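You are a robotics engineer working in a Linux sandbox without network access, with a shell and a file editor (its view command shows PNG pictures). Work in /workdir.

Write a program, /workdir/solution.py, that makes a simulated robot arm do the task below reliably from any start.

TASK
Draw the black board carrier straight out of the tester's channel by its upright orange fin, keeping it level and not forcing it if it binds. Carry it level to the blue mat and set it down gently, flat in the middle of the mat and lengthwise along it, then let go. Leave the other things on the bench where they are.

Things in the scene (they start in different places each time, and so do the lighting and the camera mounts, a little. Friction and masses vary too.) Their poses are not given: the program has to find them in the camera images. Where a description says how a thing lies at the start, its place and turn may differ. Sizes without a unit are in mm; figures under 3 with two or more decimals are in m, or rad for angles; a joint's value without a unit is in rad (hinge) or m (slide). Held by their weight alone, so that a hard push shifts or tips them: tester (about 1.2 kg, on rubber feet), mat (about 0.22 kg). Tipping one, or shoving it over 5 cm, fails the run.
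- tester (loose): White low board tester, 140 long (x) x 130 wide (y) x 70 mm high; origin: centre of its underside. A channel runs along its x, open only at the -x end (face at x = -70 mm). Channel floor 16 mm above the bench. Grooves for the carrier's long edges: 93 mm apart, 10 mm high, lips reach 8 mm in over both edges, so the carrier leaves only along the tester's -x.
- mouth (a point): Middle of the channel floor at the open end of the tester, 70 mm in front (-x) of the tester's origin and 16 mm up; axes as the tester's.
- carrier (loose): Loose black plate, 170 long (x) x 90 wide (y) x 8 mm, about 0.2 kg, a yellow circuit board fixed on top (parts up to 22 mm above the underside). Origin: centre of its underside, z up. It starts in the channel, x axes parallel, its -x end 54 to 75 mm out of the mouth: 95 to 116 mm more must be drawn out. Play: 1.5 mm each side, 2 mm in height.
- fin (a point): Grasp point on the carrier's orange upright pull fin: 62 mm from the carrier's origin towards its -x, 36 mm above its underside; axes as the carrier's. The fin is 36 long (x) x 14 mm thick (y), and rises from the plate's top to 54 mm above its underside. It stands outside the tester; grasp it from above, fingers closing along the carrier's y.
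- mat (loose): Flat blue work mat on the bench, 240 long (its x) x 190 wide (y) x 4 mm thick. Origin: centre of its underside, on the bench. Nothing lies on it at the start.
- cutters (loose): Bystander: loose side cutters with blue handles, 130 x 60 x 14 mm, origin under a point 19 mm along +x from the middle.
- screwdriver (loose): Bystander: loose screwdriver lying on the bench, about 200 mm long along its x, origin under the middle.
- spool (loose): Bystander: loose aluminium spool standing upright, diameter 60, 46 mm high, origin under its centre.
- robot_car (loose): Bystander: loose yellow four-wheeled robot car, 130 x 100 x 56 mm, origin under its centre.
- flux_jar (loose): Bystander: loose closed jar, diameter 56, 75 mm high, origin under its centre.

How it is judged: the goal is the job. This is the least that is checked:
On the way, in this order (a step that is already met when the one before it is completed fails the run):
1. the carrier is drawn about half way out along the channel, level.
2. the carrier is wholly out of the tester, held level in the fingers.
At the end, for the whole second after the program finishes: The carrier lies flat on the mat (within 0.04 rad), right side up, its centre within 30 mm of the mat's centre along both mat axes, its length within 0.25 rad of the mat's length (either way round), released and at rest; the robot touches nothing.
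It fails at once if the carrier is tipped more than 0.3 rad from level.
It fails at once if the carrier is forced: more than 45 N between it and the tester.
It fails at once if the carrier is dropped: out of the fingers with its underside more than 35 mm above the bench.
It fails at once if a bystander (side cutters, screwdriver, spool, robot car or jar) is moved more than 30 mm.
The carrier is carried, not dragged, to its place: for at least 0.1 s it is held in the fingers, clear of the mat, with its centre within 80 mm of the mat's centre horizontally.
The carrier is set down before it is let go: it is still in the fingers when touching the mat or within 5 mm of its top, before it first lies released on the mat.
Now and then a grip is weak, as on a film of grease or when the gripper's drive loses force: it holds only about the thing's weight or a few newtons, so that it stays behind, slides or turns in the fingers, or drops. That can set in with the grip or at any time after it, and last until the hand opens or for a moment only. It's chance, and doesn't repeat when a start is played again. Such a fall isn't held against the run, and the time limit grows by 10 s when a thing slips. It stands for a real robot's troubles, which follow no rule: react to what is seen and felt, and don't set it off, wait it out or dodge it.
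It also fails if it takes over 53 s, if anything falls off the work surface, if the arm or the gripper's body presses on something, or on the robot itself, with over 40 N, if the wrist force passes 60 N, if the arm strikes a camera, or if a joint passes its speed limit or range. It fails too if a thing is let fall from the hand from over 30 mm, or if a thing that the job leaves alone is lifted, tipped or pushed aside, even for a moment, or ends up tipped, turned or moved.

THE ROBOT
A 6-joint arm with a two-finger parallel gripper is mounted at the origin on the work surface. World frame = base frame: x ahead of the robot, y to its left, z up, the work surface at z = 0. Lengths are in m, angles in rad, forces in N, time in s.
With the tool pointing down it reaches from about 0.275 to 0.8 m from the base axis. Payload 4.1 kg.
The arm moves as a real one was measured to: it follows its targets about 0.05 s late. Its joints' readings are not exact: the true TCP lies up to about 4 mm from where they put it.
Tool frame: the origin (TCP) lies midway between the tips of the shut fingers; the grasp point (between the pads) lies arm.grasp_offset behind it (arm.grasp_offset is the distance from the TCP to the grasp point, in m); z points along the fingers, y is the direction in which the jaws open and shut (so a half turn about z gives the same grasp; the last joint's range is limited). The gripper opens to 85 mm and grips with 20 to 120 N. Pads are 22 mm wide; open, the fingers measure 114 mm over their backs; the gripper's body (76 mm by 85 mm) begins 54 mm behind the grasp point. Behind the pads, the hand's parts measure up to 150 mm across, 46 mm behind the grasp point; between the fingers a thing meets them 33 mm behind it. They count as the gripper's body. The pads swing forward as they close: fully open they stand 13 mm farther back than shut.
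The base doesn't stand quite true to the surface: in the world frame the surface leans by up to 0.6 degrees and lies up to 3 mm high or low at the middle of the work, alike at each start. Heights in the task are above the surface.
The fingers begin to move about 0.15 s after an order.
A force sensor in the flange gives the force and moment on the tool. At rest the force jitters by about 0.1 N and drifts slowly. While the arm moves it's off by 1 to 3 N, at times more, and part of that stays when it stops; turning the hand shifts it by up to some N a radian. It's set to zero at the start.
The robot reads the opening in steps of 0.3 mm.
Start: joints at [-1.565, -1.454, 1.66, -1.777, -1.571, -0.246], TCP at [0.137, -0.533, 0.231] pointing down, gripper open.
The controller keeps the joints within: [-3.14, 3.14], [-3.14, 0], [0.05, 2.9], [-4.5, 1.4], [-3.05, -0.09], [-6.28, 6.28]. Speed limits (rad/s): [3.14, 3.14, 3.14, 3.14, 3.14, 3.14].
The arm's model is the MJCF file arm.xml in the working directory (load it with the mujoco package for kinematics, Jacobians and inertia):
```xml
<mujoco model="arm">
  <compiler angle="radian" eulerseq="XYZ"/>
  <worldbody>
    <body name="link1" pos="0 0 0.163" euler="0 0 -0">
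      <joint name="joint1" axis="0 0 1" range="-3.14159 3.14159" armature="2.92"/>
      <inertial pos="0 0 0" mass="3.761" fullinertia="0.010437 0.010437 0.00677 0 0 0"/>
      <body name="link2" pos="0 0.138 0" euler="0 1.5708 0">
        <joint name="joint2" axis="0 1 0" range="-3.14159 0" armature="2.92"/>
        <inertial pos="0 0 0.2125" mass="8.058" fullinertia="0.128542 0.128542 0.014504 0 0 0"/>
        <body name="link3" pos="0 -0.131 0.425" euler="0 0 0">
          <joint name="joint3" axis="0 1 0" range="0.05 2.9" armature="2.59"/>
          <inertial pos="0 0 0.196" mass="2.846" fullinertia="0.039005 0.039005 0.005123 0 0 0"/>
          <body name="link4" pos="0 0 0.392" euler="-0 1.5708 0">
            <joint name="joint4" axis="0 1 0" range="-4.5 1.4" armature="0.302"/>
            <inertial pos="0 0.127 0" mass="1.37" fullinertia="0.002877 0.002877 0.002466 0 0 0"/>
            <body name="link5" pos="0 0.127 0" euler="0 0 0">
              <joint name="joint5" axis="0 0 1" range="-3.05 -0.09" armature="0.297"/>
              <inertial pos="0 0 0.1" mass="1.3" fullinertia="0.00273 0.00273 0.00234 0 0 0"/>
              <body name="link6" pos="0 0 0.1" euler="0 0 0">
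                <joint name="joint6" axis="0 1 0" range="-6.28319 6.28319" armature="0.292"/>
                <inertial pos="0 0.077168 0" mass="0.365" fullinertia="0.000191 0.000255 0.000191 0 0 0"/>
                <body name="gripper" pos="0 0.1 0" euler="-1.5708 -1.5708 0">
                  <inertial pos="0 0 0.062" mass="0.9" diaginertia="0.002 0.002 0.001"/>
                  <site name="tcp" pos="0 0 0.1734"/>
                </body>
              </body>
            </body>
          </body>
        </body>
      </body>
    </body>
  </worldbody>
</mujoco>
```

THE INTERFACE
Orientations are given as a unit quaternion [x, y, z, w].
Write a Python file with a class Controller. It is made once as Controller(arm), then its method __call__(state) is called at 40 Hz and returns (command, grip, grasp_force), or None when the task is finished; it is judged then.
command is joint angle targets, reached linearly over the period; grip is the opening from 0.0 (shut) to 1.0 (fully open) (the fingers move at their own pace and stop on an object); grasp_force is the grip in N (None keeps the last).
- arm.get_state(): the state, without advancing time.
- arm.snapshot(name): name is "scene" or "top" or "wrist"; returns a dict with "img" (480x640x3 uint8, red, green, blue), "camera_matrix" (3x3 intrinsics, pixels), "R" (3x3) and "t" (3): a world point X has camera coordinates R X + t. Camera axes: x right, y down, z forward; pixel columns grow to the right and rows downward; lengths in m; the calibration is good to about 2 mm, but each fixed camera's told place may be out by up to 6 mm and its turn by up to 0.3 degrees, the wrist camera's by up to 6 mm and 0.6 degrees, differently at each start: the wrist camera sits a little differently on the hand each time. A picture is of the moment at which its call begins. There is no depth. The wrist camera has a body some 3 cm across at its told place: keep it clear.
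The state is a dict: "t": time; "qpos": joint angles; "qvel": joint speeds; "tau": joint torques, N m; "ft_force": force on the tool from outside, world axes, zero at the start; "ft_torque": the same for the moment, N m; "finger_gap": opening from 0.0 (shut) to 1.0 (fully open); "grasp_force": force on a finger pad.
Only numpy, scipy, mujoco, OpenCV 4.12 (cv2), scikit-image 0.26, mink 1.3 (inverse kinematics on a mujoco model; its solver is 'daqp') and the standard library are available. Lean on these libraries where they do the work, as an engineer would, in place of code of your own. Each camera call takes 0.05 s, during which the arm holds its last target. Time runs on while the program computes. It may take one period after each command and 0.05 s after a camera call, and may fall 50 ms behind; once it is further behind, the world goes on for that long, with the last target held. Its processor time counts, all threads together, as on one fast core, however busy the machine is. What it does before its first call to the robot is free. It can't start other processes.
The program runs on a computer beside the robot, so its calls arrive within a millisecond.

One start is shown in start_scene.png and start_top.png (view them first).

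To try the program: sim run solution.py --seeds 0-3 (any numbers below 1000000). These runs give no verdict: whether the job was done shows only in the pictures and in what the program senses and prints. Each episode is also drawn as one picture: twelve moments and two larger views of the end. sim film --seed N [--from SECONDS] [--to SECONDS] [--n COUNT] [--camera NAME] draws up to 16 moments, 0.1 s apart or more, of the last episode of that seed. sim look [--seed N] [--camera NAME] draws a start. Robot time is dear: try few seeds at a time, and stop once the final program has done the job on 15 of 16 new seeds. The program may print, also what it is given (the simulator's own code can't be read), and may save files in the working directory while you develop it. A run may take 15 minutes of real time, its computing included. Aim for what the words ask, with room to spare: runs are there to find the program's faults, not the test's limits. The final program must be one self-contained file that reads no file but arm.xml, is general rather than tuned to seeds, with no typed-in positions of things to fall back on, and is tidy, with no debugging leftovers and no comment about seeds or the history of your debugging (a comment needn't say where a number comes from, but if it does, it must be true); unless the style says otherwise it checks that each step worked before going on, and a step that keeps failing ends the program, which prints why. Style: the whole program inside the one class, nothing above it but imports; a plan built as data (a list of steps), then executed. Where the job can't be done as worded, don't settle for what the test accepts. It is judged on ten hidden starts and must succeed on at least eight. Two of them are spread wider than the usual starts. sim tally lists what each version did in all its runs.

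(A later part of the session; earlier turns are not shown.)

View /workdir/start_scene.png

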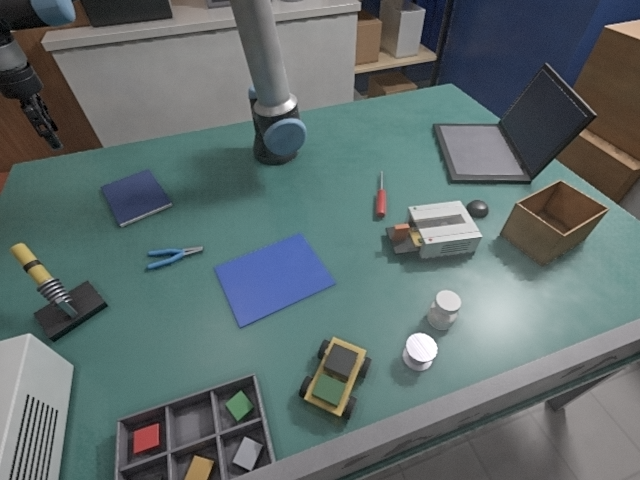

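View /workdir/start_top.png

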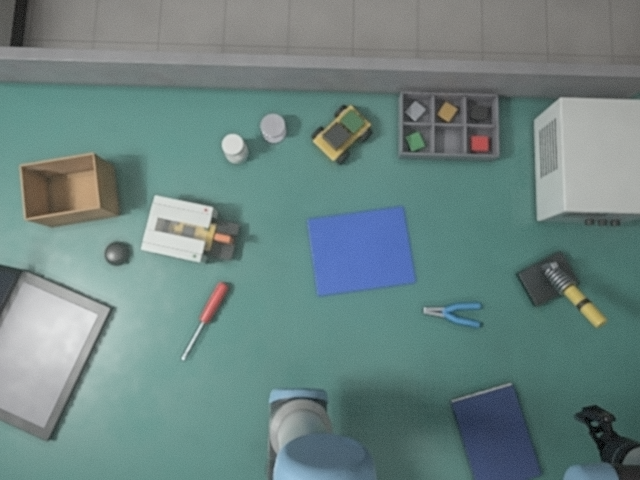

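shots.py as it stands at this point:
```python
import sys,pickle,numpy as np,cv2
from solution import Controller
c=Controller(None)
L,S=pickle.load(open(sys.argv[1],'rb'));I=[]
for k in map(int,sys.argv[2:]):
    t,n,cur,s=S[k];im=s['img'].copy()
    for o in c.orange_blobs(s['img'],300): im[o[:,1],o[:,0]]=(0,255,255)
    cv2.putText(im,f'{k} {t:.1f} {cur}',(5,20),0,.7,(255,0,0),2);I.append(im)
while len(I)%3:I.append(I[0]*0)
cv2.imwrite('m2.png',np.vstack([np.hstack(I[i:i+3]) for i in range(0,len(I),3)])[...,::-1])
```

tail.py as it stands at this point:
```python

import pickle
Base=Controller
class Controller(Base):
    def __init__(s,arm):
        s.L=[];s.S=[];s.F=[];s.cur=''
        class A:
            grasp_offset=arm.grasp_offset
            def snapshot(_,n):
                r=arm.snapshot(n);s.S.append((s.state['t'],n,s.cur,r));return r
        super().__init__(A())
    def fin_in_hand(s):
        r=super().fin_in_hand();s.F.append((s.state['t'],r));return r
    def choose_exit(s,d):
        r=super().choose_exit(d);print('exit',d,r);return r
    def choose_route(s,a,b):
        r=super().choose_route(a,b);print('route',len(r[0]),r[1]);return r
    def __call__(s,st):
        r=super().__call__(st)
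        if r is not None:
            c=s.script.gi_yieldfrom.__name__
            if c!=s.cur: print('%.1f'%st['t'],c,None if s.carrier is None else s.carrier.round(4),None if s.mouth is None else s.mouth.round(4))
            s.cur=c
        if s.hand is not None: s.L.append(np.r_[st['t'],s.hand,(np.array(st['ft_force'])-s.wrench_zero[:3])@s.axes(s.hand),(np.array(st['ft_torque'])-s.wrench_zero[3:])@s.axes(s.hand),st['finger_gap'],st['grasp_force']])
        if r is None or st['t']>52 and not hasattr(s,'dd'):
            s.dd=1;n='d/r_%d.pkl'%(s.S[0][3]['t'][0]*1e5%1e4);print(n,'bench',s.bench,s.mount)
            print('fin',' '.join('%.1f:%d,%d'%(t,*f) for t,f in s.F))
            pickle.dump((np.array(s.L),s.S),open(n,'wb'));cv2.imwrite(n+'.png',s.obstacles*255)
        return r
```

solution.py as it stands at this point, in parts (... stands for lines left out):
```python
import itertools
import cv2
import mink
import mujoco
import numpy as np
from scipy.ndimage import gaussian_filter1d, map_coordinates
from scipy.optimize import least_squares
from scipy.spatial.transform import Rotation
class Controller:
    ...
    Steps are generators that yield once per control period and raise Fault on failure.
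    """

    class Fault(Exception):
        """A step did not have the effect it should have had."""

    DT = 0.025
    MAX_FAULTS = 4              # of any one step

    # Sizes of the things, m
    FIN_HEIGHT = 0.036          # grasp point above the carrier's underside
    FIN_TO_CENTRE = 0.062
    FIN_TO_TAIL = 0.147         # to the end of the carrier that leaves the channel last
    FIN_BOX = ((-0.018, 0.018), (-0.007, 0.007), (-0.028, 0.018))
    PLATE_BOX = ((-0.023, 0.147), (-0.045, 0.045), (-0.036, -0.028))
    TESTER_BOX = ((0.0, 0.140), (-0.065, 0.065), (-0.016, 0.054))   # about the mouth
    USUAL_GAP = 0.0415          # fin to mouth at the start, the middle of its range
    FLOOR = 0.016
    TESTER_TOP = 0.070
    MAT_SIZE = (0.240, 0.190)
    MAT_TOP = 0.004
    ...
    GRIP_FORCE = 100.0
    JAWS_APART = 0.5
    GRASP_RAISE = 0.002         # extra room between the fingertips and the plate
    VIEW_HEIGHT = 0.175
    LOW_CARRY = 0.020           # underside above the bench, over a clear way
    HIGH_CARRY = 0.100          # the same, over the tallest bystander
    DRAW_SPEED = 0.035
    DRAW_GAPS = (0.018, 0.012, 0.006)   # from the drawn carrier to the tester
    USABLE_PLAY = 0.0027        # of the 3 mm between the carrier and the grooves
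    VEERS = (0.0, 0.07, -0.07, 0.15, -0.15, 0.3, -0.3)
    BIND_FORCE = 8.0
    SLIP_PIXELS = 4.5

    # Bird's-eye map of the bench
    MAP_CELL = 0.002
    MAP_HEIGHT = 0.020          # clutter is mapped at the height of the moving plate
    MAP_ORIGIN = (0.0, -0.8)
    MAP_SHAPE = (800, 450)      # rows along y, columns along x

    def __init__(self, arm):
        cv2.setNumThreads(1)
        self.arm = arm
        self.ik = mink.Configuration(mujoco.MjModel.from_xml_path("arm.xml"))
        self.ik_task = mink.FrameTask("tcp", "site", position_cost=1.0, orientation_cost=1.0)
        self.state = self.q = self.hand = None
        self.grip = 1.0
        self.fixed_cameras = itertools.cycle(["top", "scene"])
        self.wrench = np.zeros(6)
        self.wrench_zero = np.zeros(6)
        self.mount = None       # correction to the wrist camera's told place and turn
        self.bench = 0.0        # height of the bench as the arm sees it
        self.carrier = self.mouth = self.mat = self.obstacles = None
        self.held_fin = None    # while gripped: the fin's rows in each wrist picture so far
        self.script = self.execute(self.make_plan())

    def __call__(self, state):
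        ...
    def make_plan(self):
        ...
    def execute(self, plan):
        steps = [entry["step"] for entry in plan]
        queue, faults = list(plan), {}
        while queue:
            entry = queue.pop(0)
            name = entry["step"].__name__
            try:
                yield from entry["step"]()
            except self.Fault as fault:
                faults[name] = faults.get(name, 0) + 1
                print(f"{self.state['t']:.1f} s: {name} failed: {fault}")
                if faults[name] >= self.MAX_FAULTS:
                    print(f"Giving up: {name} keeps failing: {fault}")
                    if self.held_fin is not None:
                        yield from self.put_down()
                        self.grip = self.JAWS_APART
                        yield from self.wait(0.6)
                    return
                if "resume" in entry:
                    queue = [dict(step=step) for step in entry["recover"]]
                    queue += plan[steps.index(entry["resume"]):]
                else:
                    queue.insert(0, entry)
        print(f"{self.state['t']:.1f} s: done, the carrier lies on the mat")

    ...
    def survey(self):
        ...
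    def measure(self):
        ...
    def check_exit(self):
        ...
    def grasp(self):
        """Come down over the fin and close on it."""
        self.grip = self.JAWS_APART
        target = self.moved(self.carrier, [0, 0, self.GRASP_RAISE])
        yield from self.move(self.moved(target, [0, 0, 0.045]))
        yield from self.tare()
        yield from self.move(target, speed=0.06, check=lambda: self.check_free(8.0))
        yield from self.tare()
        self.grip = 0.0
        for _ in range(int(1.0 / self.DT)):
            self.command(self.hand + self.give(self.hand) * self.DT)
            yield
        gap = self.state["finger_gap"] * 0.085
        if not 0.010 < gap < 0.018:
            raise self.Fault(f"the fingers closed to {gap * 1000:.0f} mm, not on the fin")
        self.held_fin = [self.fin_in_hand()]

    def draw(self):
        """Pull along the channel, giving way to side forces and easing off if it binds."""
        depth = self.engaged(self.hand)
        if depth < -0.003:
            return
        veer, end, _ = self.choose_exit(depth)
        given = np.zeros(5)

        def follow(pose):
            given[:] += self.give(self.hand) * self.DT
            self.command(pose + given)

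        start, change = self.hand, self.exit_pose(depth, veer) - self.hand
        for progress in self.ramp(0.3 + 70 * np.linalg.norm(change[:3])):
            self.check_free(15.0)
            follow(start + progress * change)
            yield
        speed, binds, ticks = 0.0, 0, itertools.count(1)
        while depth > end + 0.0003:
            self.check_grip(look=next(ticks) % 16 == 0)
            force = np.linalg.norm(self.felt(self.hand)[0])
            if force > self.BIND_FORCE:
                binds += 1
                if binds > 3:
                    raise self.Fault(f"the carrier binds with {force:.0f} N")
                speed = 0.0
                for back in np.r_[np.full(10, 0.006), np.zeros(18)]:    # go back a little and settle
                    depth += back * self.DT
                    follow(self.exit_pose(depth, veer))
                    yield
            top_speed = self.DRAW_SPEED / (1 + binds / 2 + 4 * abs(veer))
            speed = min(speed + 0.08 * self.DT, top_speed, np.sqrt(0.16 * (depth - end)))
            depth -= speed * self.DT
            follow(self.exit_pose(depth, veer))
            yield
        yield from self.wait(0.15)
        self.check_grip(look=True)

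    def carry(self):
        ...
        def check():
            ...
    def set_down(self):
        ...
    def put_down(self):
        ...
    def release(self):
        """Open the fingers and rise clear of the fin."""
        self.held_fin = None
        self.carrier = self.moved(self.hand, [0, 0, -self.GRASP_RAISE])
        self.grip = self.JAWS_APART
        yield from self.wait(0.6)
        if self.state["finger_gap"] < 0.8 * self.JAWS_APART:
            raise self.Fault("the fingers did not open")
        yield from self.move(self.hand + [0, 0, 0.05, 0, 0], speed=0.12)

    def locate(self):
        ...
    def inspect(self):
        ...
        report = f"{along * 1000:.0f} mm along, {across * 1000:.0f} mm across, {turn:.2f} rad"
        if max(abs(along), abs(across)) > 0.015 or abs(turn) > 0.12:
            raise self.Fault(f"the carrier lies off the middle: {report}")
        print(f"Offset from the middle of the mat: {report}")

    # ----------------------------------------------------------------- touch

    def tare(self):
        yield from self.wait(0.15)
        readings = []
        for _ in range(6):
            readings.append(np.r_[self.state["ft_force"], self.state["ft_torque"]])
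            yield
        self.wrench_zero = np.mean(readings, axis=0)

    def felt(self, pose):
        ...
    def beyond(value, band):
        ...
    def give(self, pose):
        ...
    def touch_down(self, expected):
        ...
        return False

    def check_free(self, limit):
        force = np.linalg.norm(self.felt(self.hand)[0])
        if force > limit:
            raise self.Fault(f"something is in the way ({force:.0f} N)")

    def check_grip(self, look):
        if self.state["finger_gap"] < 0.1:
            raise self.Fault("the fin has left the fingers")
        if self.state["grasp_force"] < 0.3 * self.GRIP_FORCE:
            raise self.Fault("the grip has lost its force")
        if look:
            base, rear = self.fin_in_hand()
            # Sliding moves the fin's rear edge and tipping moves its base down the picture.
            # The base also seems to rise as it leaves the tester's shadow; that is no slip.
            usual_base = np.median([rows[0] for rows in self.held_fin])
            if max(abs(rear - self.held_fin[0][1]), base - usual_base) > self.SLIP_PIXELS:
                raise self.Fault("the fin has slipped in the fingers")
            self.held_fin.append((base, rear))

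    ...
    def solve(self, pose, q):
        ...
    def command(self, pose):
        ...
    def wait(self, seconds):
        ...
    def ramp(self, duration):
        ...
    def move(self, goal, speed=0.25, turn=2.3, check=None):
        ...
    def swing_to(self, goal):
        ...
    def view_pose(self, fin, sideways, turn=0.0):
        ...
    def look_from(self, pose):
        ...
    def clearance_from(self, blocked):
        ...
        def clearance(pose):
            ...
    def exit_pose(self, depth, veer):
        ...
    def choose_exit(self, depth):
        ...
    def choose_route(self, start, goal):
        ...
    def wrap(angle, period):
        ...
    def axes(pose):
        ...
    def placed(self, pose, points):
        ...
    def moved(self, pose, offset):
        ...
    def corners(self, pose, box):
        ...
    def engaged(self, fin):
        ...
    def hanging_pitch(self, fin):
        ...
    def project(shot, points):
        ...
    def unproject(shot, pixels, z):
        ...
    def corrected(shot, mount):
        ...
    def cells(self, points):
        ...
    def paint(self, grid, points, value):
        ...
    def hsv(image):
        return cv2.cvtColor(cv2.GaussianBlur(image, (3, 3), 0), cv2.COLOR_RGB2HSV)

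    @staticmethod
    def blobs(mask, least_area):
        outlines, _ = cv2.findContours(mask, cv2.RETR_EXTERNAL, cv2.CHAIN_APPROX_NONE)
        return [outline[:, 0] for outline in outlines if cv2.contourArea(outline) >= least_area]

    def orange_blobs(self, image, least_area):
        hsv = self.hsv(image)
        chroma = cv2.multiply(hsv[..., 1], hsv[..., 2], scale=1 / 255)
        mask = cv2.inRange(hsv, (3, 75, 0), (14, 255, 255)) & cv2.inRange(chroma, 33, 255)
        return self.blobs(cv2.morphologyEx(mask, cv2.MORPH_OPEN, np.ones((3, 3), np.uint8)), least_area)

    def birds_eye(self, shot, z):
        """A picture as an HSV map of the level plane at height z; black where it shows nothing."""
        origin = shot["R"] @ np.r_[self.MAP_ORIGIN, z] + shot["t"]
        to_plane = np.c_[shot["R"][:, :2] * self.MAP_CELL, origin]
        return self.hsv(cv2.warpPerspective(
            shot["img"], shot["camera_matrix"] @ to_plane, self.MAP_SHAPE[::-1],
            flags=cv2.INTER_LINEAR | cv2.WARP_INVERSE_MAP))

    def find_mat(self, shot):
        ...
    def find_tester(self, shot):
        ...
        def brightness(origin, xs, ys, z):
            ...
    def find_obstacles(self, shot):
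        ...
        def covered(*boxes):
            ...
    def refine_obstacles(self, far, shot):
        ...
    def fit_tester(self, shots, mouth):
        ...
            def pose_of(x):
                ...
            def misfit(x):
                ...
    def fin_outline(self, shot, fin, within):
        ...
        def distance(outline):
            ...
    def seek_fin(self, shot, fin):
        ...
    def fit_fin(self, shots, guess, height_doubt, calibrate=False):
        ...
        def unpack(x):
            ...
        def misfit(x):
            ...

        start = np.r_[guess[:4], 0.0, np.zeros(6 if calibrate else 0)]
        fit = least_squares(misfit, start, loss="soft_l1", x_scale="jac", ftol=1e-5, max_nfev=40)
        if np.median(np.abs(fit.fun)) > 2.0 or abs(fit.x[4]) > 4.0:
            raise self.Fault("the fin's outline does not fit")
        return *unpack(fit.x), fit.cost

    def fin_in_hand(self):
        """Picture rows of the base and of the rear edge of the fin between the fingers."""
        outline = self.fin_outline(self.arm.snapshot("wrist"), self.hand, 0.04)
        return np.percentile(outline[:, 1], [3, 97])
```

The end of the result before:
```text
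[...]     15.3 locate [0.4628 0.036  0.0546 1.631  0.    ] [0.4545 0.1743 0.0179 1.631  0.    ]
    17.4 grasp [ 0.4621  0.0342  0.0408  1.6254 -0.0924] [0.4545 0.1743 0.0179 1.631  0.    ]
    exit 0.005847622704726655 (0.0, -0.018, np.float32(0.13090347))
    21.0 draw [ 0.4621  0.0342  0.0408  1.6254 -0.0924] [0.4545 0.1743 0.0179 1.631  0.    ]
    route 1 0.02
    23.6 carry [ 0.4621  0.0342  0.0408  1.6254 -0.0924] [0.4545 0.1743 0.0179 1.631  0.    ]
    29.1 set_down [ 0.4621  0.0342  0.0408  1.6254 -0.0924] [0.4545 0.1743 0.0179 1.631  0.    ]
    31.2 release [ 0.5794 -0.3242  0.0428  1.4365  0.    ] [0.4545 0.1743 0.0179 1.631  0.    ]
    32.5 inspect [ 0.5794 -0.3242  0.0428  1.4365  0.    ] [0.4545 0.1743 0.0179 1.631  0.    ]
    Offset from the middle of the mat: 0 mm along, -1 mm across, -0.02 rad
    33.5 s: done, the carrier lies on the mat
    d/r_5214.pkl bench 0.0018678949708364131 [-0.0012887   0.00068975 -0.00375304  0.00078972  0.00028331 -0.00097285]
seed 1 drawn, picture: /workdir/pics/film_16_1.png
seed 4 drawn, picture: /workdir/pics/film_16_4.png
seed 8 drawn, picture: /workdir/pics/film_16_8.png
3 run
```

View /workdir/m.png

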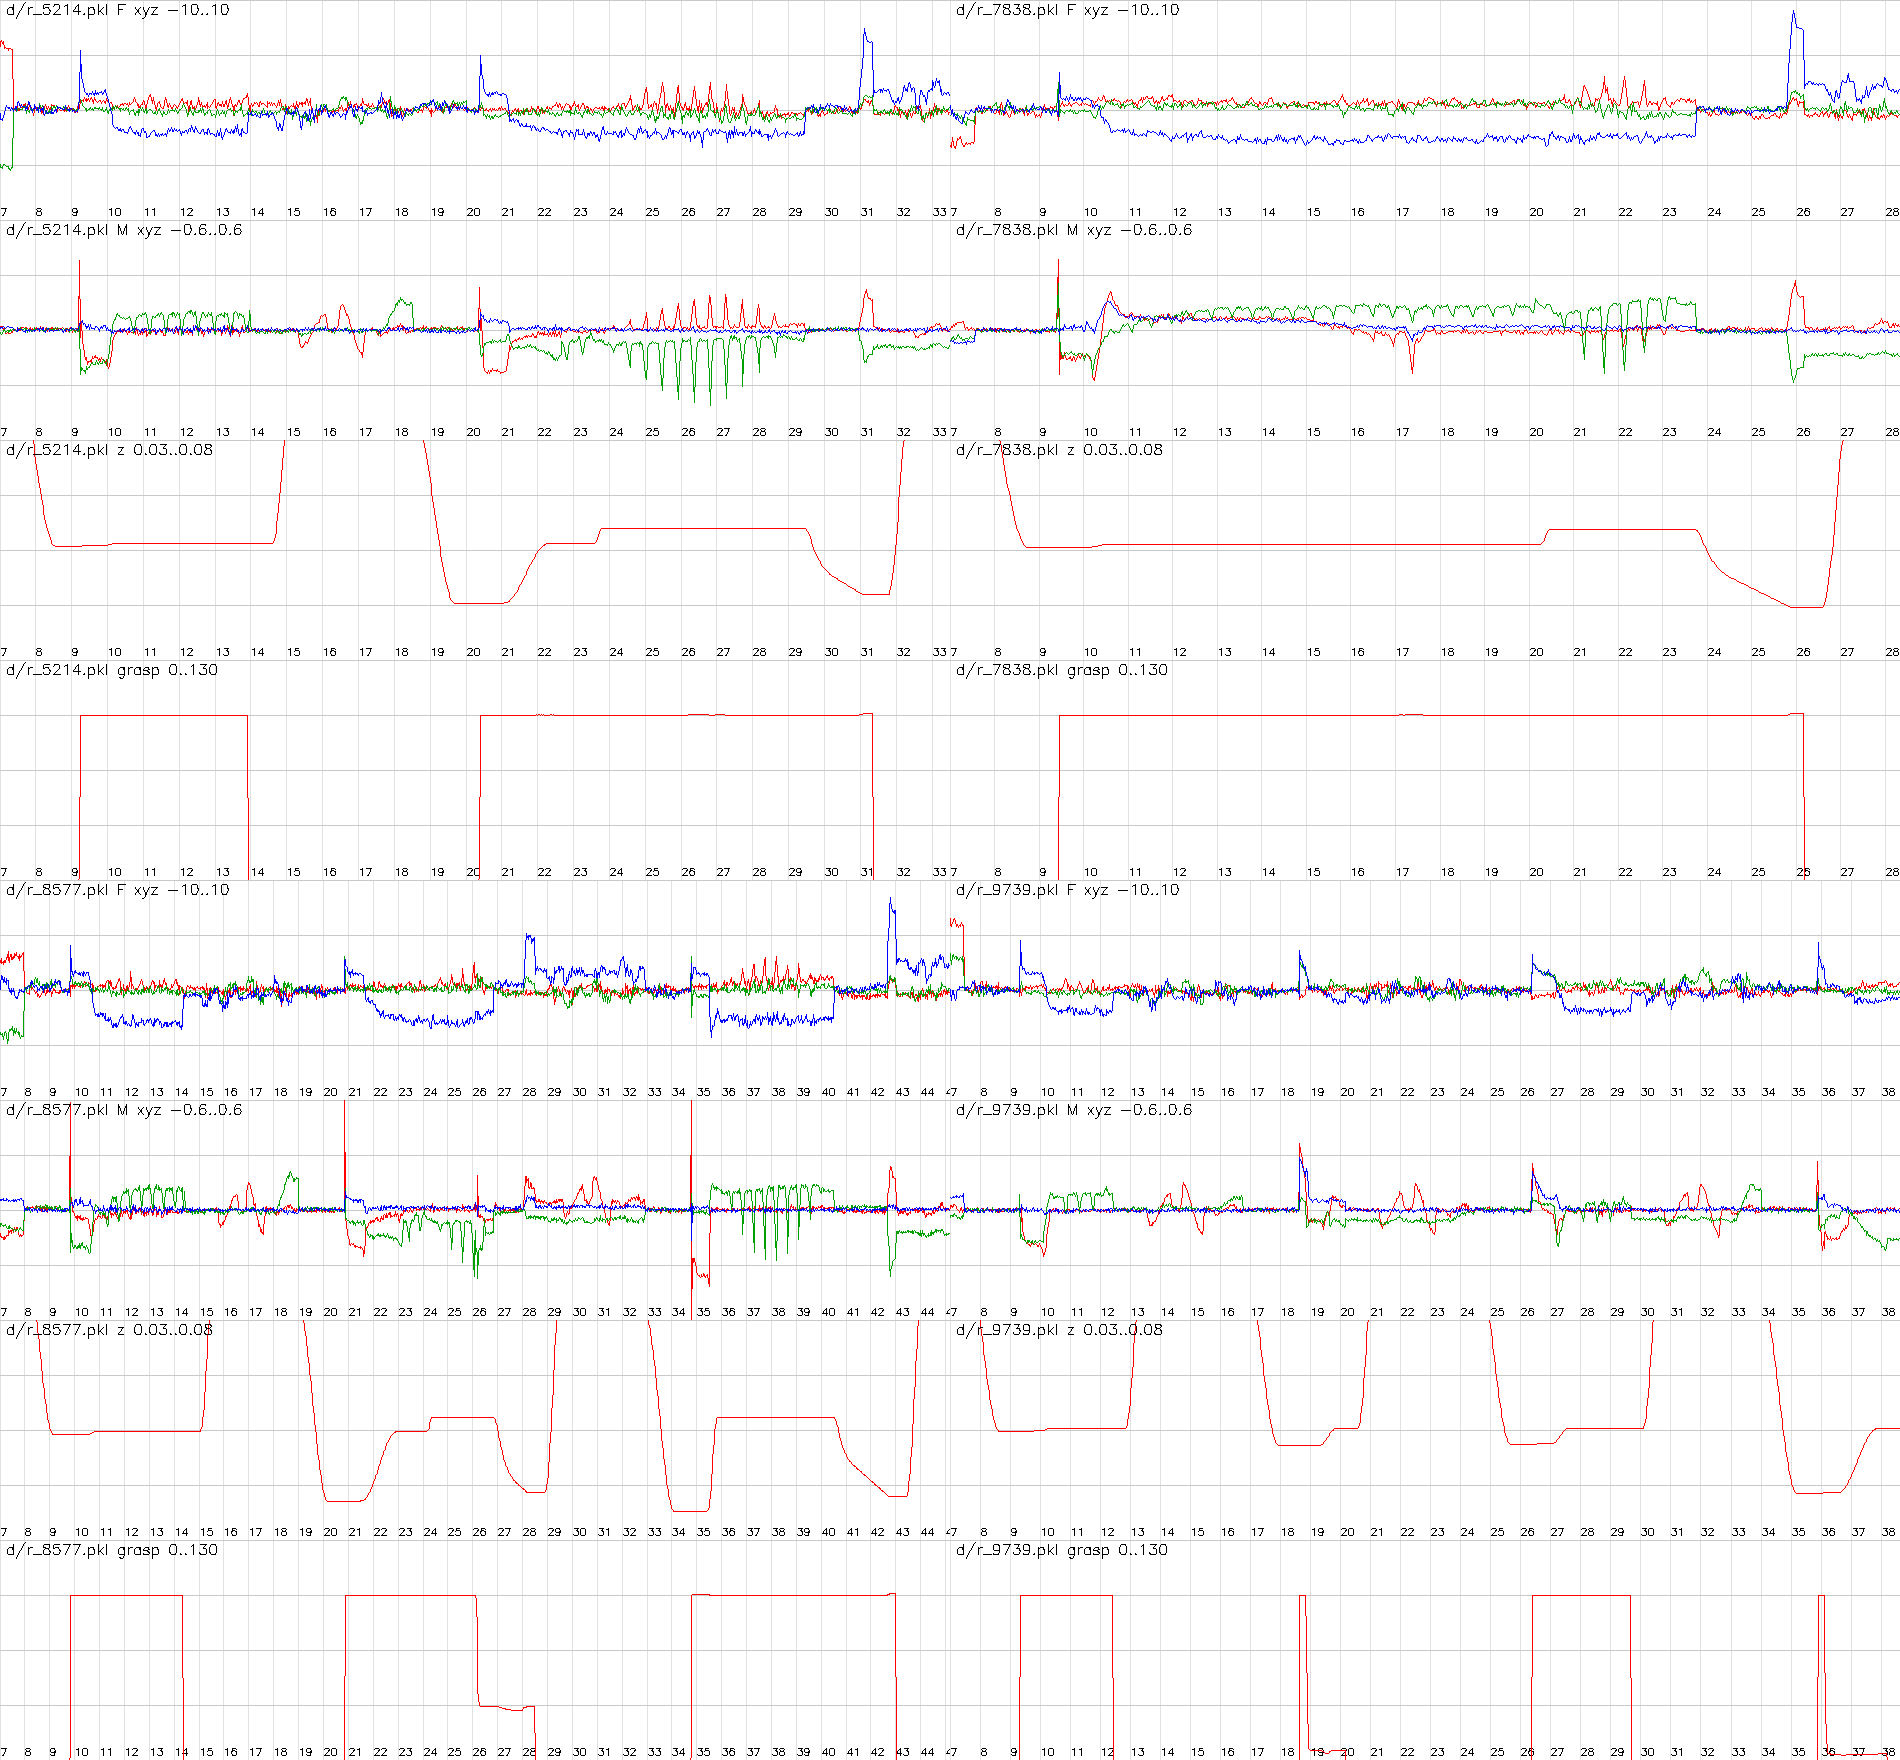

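```bash
cd /workdir; python - <<'E'
import pickle,numpy as np
from solution import Controller
c=Controller(None)
for f in 'd/r_9739.pkl','d/r_8577.pkl':
  L,S=pickle.load(open(f,'rb'))
  print([(k,round(x[0],1),*np.percentile(c.fin_outline(x[3],L[np.searchsorted(L[:,0],x[0]),1:6],.04)[:,1],[3,97]).round().tolist()) for k,x in enumerate(S) if x[2] in('grasp','draw','carry')])
E
python shots.py d/r_9739.pkl 4 6 7 8 14 16 17 18 21
```

View /workdir/m2.png

```text
[(4, 10.0, 273.0, 380.0), (5, 10.8, 272.0, 380.0), (6, 11.2, 272.0, 381.0), (7, 11.7, 272.0, 381.0), (8, 12.1, 272.0, 392.0), (11, 19.3, 273.0, 427.0), (14, 27.0, 272.0, 386.0), (15, 28.0, 272.0, 390.0), (16, 28.4, 272.0, 386.0), (17, 28.9, 272.0, 386.0), (18, 29.4, 272.0, 391.0), (21, 36.5, 273.0, 427.0)]
[(4, 10.5, 259.0, 408.0), (5, 11.2, 258.0, 408.0), (6, 11.7, 258.0, 408.0), (7, 12.2, 258.0, 408.0), (8, 12.6, 258.0, 409.0), (9, 13.1, 258.0, 409.0), (10, 13.5, 258.0, 409.0), (11, 13.9, 258.0, 409.0), (14, 21.5, 259.0, 409.0), (15, 23.4, 259.0, 410.0), (16, 23.8, 259.0, 410.0), (17, 24.2, 259.0, 410.0), (18, 24.6, 259.0, 410.0), (19, 25.1, 259.0, 410.0), (20, 25.5, 259.0, 410.0), (21, 25.9, 259.0, 410.0), (22, 26.4, 266.0, 409.0), (25, 35.4, 258.0, 410.0), (26, 35.9, 258.0, 410.0), (27, 36.3, 258.0, 410.0), (28, 36.8, 258.0, 410.0), (29, 37.2, 258.0, 409.0), (30, 37.6, 258.0, 410.0), (31, 38.1, 257.0, 410.0), (32, 38.5, 257.0, 410.0), (33, 39.0, 257.0, 410.0), (34, 39.5, 257.0, 410.0), (35, 39.9, 257.0, 411.0), (36, 40.2, 257.0, 411.0)]
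```

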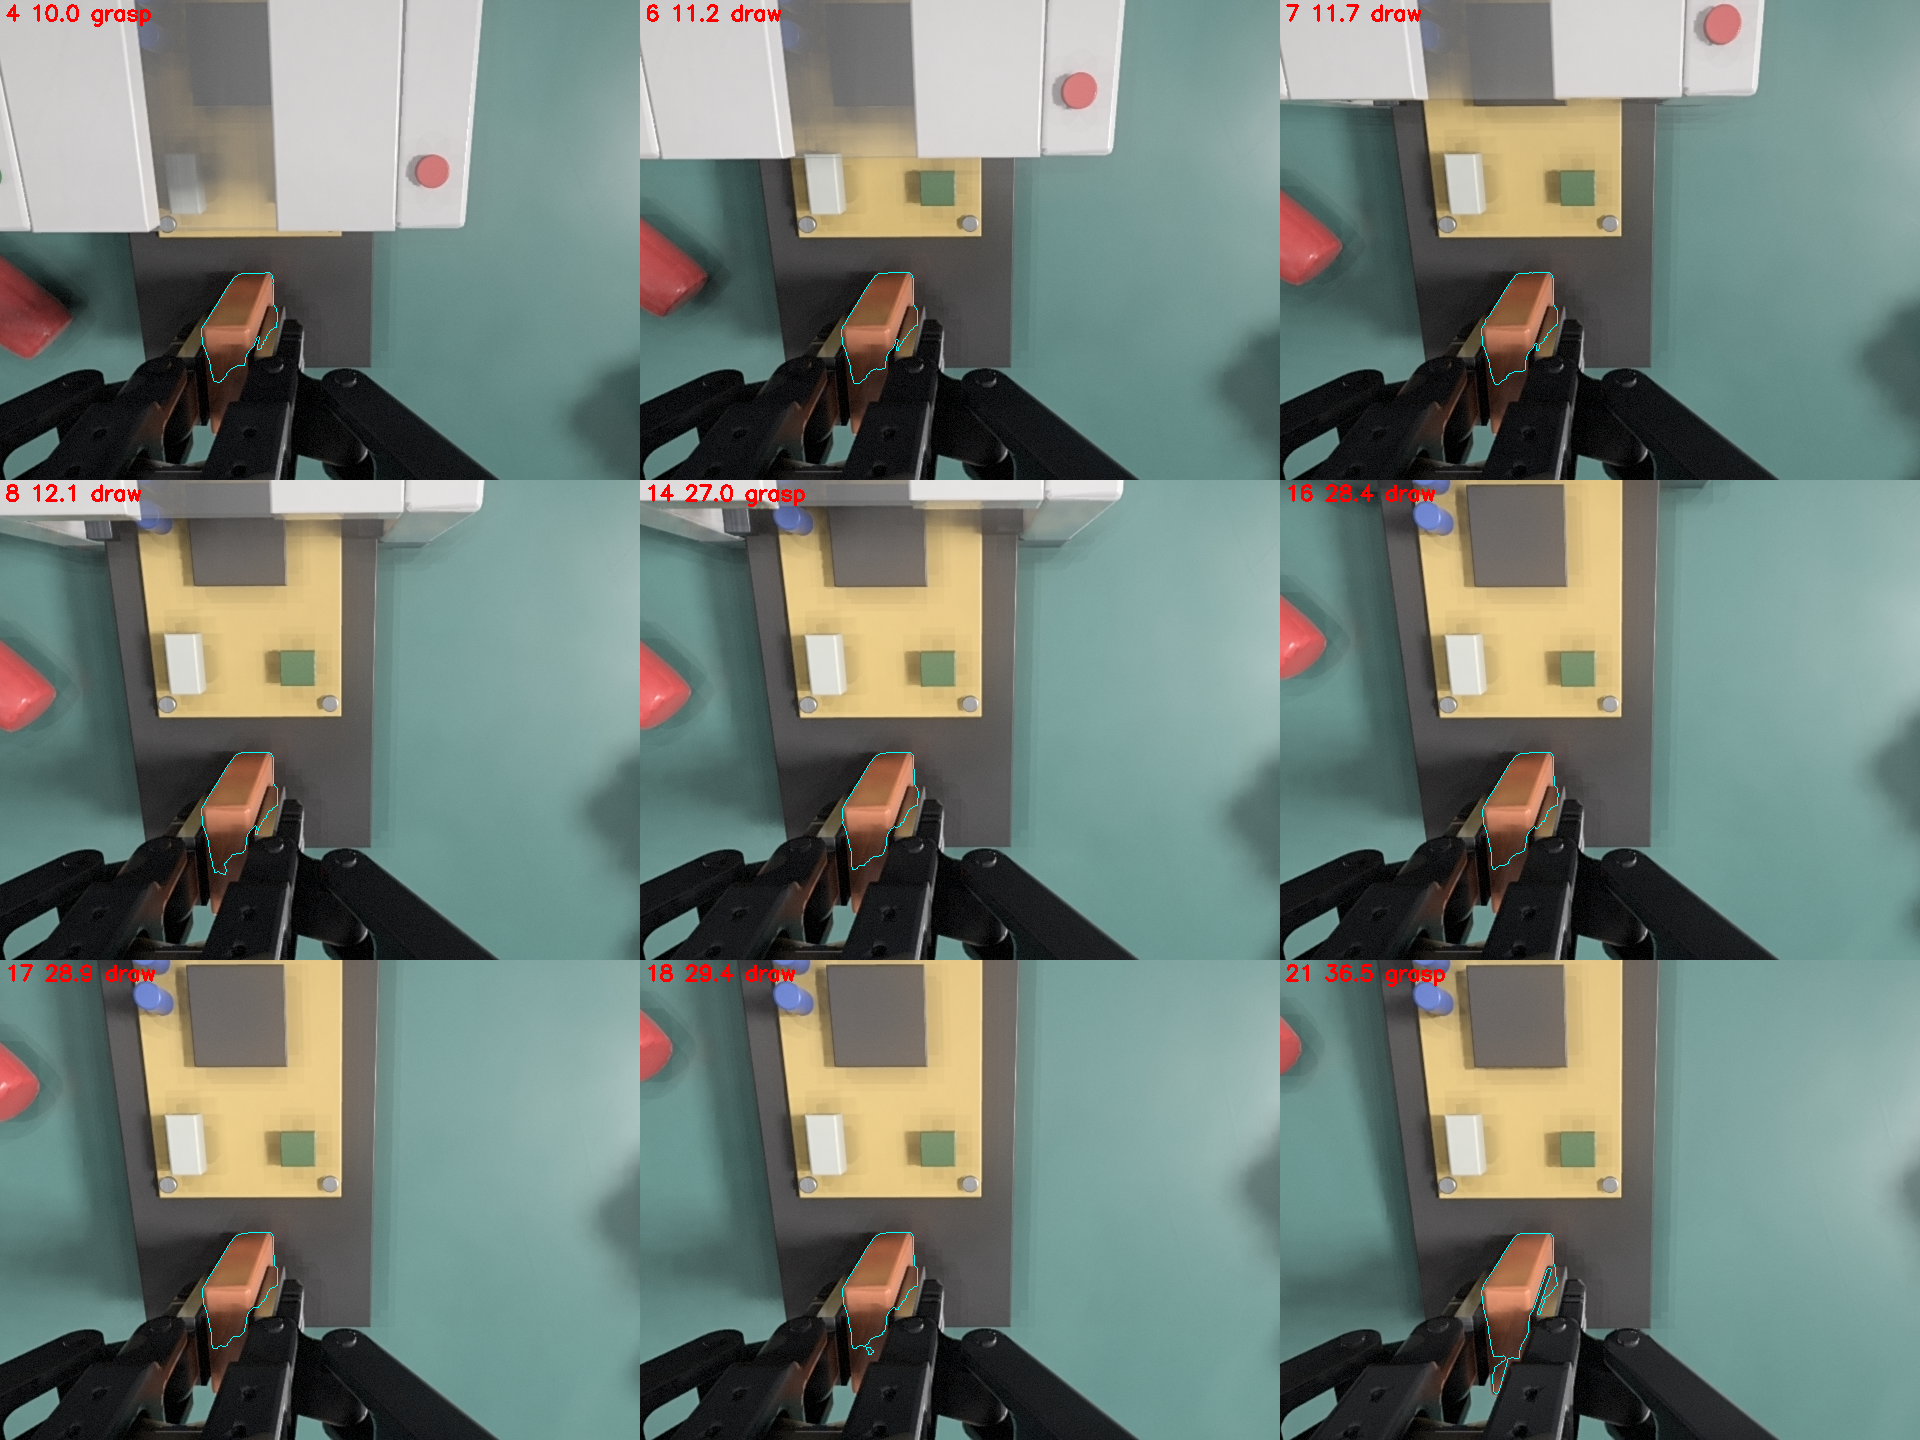

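```bash
cd /workdir; python - <<'E'
s=open('solution.py').read()
def rep(a,b):
    global s
    assert s.count(a)==1,a
    s=s.replace(a,b)
def between(a,b,new):
    global s
    i=s.index(a);j=s.index(b,i);s=s[:i]+new+s[j:]
rep("MAX_FAULTS = 4 ","MAX_FAULTS = 5 ")
rep("    SLIP_PIXELS = 4.5\n","    SLIP_PIXELS = (12.0, 4.0, 5.0, 5.0)     # allowed change in each of the grip marks\n")
rep("        self.held_fin = None    # while gripped: the fin's rows in each wrist picture so far\n","        self.marks = None       # while the carrier is gripped: its grip marks as first seen\n")
between("        self.grip = 0.0\n","    def draw",'''        yield from self.close()
        if self.grip_is_weak():
            print(f"{self.state['t']:.1f} s: the grip is weak, taking hold again")
            yield from self.open()
            yield from self.close()
        gap = self.state["finger_gap"] * 0.085
        if not 0.010 < gap < 0.018:
            raise self.Fault(f"the fingers closed to {gap * 1000:.0f} mm, not on the fin")
        self.check_grip(look=False)
        self.marks = self.grip_marks()

''')
between("        self.held_fin = None\n        self.carrier","        if self.state[\"finger_gap\"] < 0.8",'''        self.carrier = self.moved(self.hand, [0, 0, -self.GRASP_RAISE])
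        yield from self.open()
''')
rep('''                    if self.held_fin is not None:
                        yield from self.put_down()
                        self.grip = self.JAWS_APART
                        yield from self.wait(0.6)
''','''                    if self.marks is not None:
                        yield from self.put_down()
                        yield from self.open()
''')
rep('''    def tare(self):''','''    def open(self):
        self.grip, self.marks = self.JAWS_APART, None
        yield from self.wait(0.6)

    def close(self):
        """Shut the fingers, letting the hand settle on the fin."""
        self.grip = 0.0
        for _ in self.wait(0.9):
            self.command(self.hand + self.give(self.hand) * self.DT)
            yield

    def tare(self):''')
rep('''        if self.state["grasp_force"] < 0.3 * self.GRIP_FORCE:
''','''        if self.grip_is_weak():
''')
rep('''    def check_grip(''','''    def grip_is_weak(self):
        return self.state["grasp_force"] < 0.3 * self.GRIP_FORCE

    def check_grip(''')
between("        if look:\n","    # ------",'''        if look:
            marks = self.grip_marks()
            if np.any(np.abs(marks - self.marks) > self.SLIP_PIXELS):
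                raise self.Fault("the carrier has slipped in the fingers")
            self.marks = np.where(np.isnan(self.marks), marks, self.marks)

''')
rep('''            self.check_free(15.0)
''','''            self.check_grip(look=False)
            self.check_free(15.0)
''')
between("    def orange_blobs","    def birds_eye",'''    def coloured_blobs(self, image, hues, least_saturation, least_area):
        hsv = self.hsv(image)
        chroma = cv2.multiply(hsv[..., 1], hsv[..., 2], scale=1 / 255)     # dull reflections have little
        mask = cv2.inRange(hsv, (hues[0], least_saturation, 0), (hues[1], 255, 255))
        mask &= cv2.inRange(chroma, 33, 255)
        return self.blobs(cv2.morphologyEx(mask, cv2.MORPH_OPEN, np.ones((3, 3), np.uint8)), least_area)

    def orange_blobs(self, image, least_area):
        return self.coloured_blobs(image, (3, 14), 75, least_area)

''')
i=s.index("    def fin_in_hand");s=s[:i]+'''    def grip_marks(self):
        """Pixel measures that stay fixed while the carrier sits still in the hand.

        They are the rows of the fin's base and of the yellow board's near edge, and the
        board's width near and far, which shrinks as it sinks or tips. The board's are NaN
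        while the tester hides them; the fin's, upset by shadow, serves only until then.
        """
        shot, depth = self.arm.snapshot("wrist"), self.engaged(self.hand)
        marks = np.full(4, np.nan)
        if depth > 0.065:
            marks[0] = np.percentile(self.fin_outline(shot, self.hand, 0.04)[:, 1], 3)
        if depth < 0.085:
            spot = self.project(shot, self.placed(self.hand, [0.04, 0, -0.028]))
            board = max(self.coloured_blobs(shot["img"], (16, 35), 35, 1500), default=None,
                        key=lambda outline: cv2.pointPolygonTest(outline, tuple(spot), True))
            if board is None:
                raise self.Fault("the carrier's board is not seen under the hand")
            marks[1] = np.percentile(board[:, 1], 90)
            for index, rows_up, visible in (2, 30, depth < 0.070), (3, 150, depth < 0.030):
                if visible:
                    columns = board[np.abs(board[:, 1] - marks[1] + rows_up) < 6, 0]
                    marks[index] = np.ptp(columns) if len(columns) else 0.0
        return marks
'''
open('solution.py','w').write(s)
t=open('tail.py').read().replace('fin_in_hand','grip_marks').replace("'%.1f:%d,%d'%(t,*f)","'%.1f:%.0f,%.0f,%.0f,%.0f'%(t,*f)")
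open('tail.py','w').write(t)
E
grep -n held_fin solution.py
cat > marks.py <<'E'
import pickle,glob,numpy as np
from solution import Controller
for f in glob.glob('d/r_*.pkl')+glob.glob('old/r_*.pkl'):
    L,S=pickle.load(open(f,'rb'))
    class A: pass
    a=A();c=Controller(a);r,m=c.find_tester(S[0][3]);sh=[x[3] for x in S[1:4]]
    fin,mt,_=c.fit_fin(sh,r,.003,True);c.mouth=c.fit_tester([c.corrected(x,mt) for x in sh[1:]],m+np.r_[fin[:3]-r[:3],0,0])
    print(f,end='')
    for t,n,cur,s in S:
        if cur not in('grasp','draw','carry'):continue
        c.hand=L[np.searchsorted(L[:,0],t),1:6];a.snapshot=lambda n:s;k=c.grip_marks()
        if cur=='grasp': ref=k;print('\n  ',end='')
        ref=np.where(np.isnan(ref),k,ref);print(','.join('_' if np.isnan(v) else '%d'%v for v in k-ref),end=' ')
    print(ref)
E
python marks.py
```

```text
d/r_9739.pkl
  0,_,_,_ -1,_,_,_ -1,0,_,_ -1,0,0,_ _,0,0,_ 
  _,0,0,_ 
  _,0,0,_ _,0,0,_ _,0,0,_ _,0,0,0 _,0,0,1 
  _,0,0,0 [ nan 238. 187. 203.]
d/r_8577.pkl
  0,_,_,_ 0,_,_,_ -1,_,_,_ -1,0,_,_ _,0,0,_ _,1,3,_ _,1,3,_ _,1,2,0 
  _,0,0,0 _,0,0,0 _,0,0,0 _,0,0,0 _,0,0,0 _,0,0,0 _,0,0,0 _,0,0,0 _,8,-9,-16 
  _,0,0,0 _,0,0,0 _,0,0,0 _,0,0,0 _,0,0,0 _,0,0,0 _,0,0,0 _,0,0,-1 _,0,0,-1 _,0,0,-1 _,0,0,-1 _,0,0,-1 [ nan 225. 184. 198.]
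d/r_7838.pkl
  0,_,_,_ 0,_,_,_ 0,_,_,_ 0,0,_,_ 0,0,_,_ 0,0,_,_ _,0,0,_ _,0,1,_ _,1,2,_ _,0,2,_ _,0,2,_ _,0,2,_ _,0,2,0 _,0,2,1 _,0,2,1 _,0,2,1 _,0,2,1 _,0,2,1 _,0,2,1 _,0,2,1 _,0,2,1 _,0,2,1 _,0,2,1 _,0,2,1 _,0,2,1 _,0,2,1 _,1,2,1 _,0,2,0 _,0,2,1 _,0,2,1 [267. 233. 187. 202.]
d/r_5214.pkl
  0,_,_,_ 1,_,_,_ 0,_,_,_ 0,0,_,_ 0,0,0,_ _,0,1,_ _,0,2,_ _,0,2,0 _,0,2,1 
  _,0,0,0 _,0,0,2 _,1,0,2 _,1,0,2 _,1,0,2 _,1,0,2 _,0,0,2 _,0,0,2 _,0,0,2 _,0,0,2 _,0,0,2 _,0,0,2 _,0,0,2 _,0,0,2 _,0,0,2 _,0,0,2 [ nan 232. 184. 197.]
old/r_6245.pkl
  0,_,_,_ -4,_,_,_ -4,_,_,_ -7,0,_,_ 
  0,0,_,_ 0,0,_,_ _,0,0,_ _,0,1,_ _,0,1,_ _,0,1,0 _,0,1,0 _,0,1,0 _,0,1,0 _,0,1,0 _,0,1,0 _,0,1,0 _,0,1,0 _,0,1,0 _,0,1,0 _,0,1,0 [274. 240. 186. 201.]
old/r_4874.pkl
  0,_,_,_ 1,_,_,_ 1,_,_,_ 1,0,_,_ _,0,0,_ _,0,1,_ _,0,1,_ _,0,1,0 _,0,1,0 _,0,1,0 _,0,1,0 _,0,1,0 _,0,1,0 _,0,1,0 _,0,1,0 _,0,1,0 _,0,2,0 _,0,1,0 _,0,1,0 _,0,2,-1 _,0,1,-1 [259. 225. 187. 203.]
old/r_7838.pkl
  0,_,_,_ 0,_,_,_ 0,0,_,_ 0,1,0,_ _,1,2,_ _,1,2,_ _,1,2,0 _,1,2,0 _,1,2,0 _,1,2,0 _,1,2,0 _,1,2,0 _,1,2,1 _,1,2,0 _,1,2,1 _,1,2,0 _,1,2,0 _,1,2,0 _,1,2,-1 _,1,2,-1 [269. 234. 187. 202.]
old/r_7854.pkl
  0,_,_,_ 0,_,_,_ -2,0,_,_ _,0,0,_ _,1,3,_ _,1,3,_ 
  _,0,0,0 _,0,0,0 _,0,0,1 _,0,0,1 _,0,0,1 _,0,-1,1 _,0,0,1 _,0,0,1 _,0,0,1 _,0,0,1 _,0,0,1 _,0,0,1 _,0,0,1 _,0,-1,1 [ nan 231. 189. 202.]
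```

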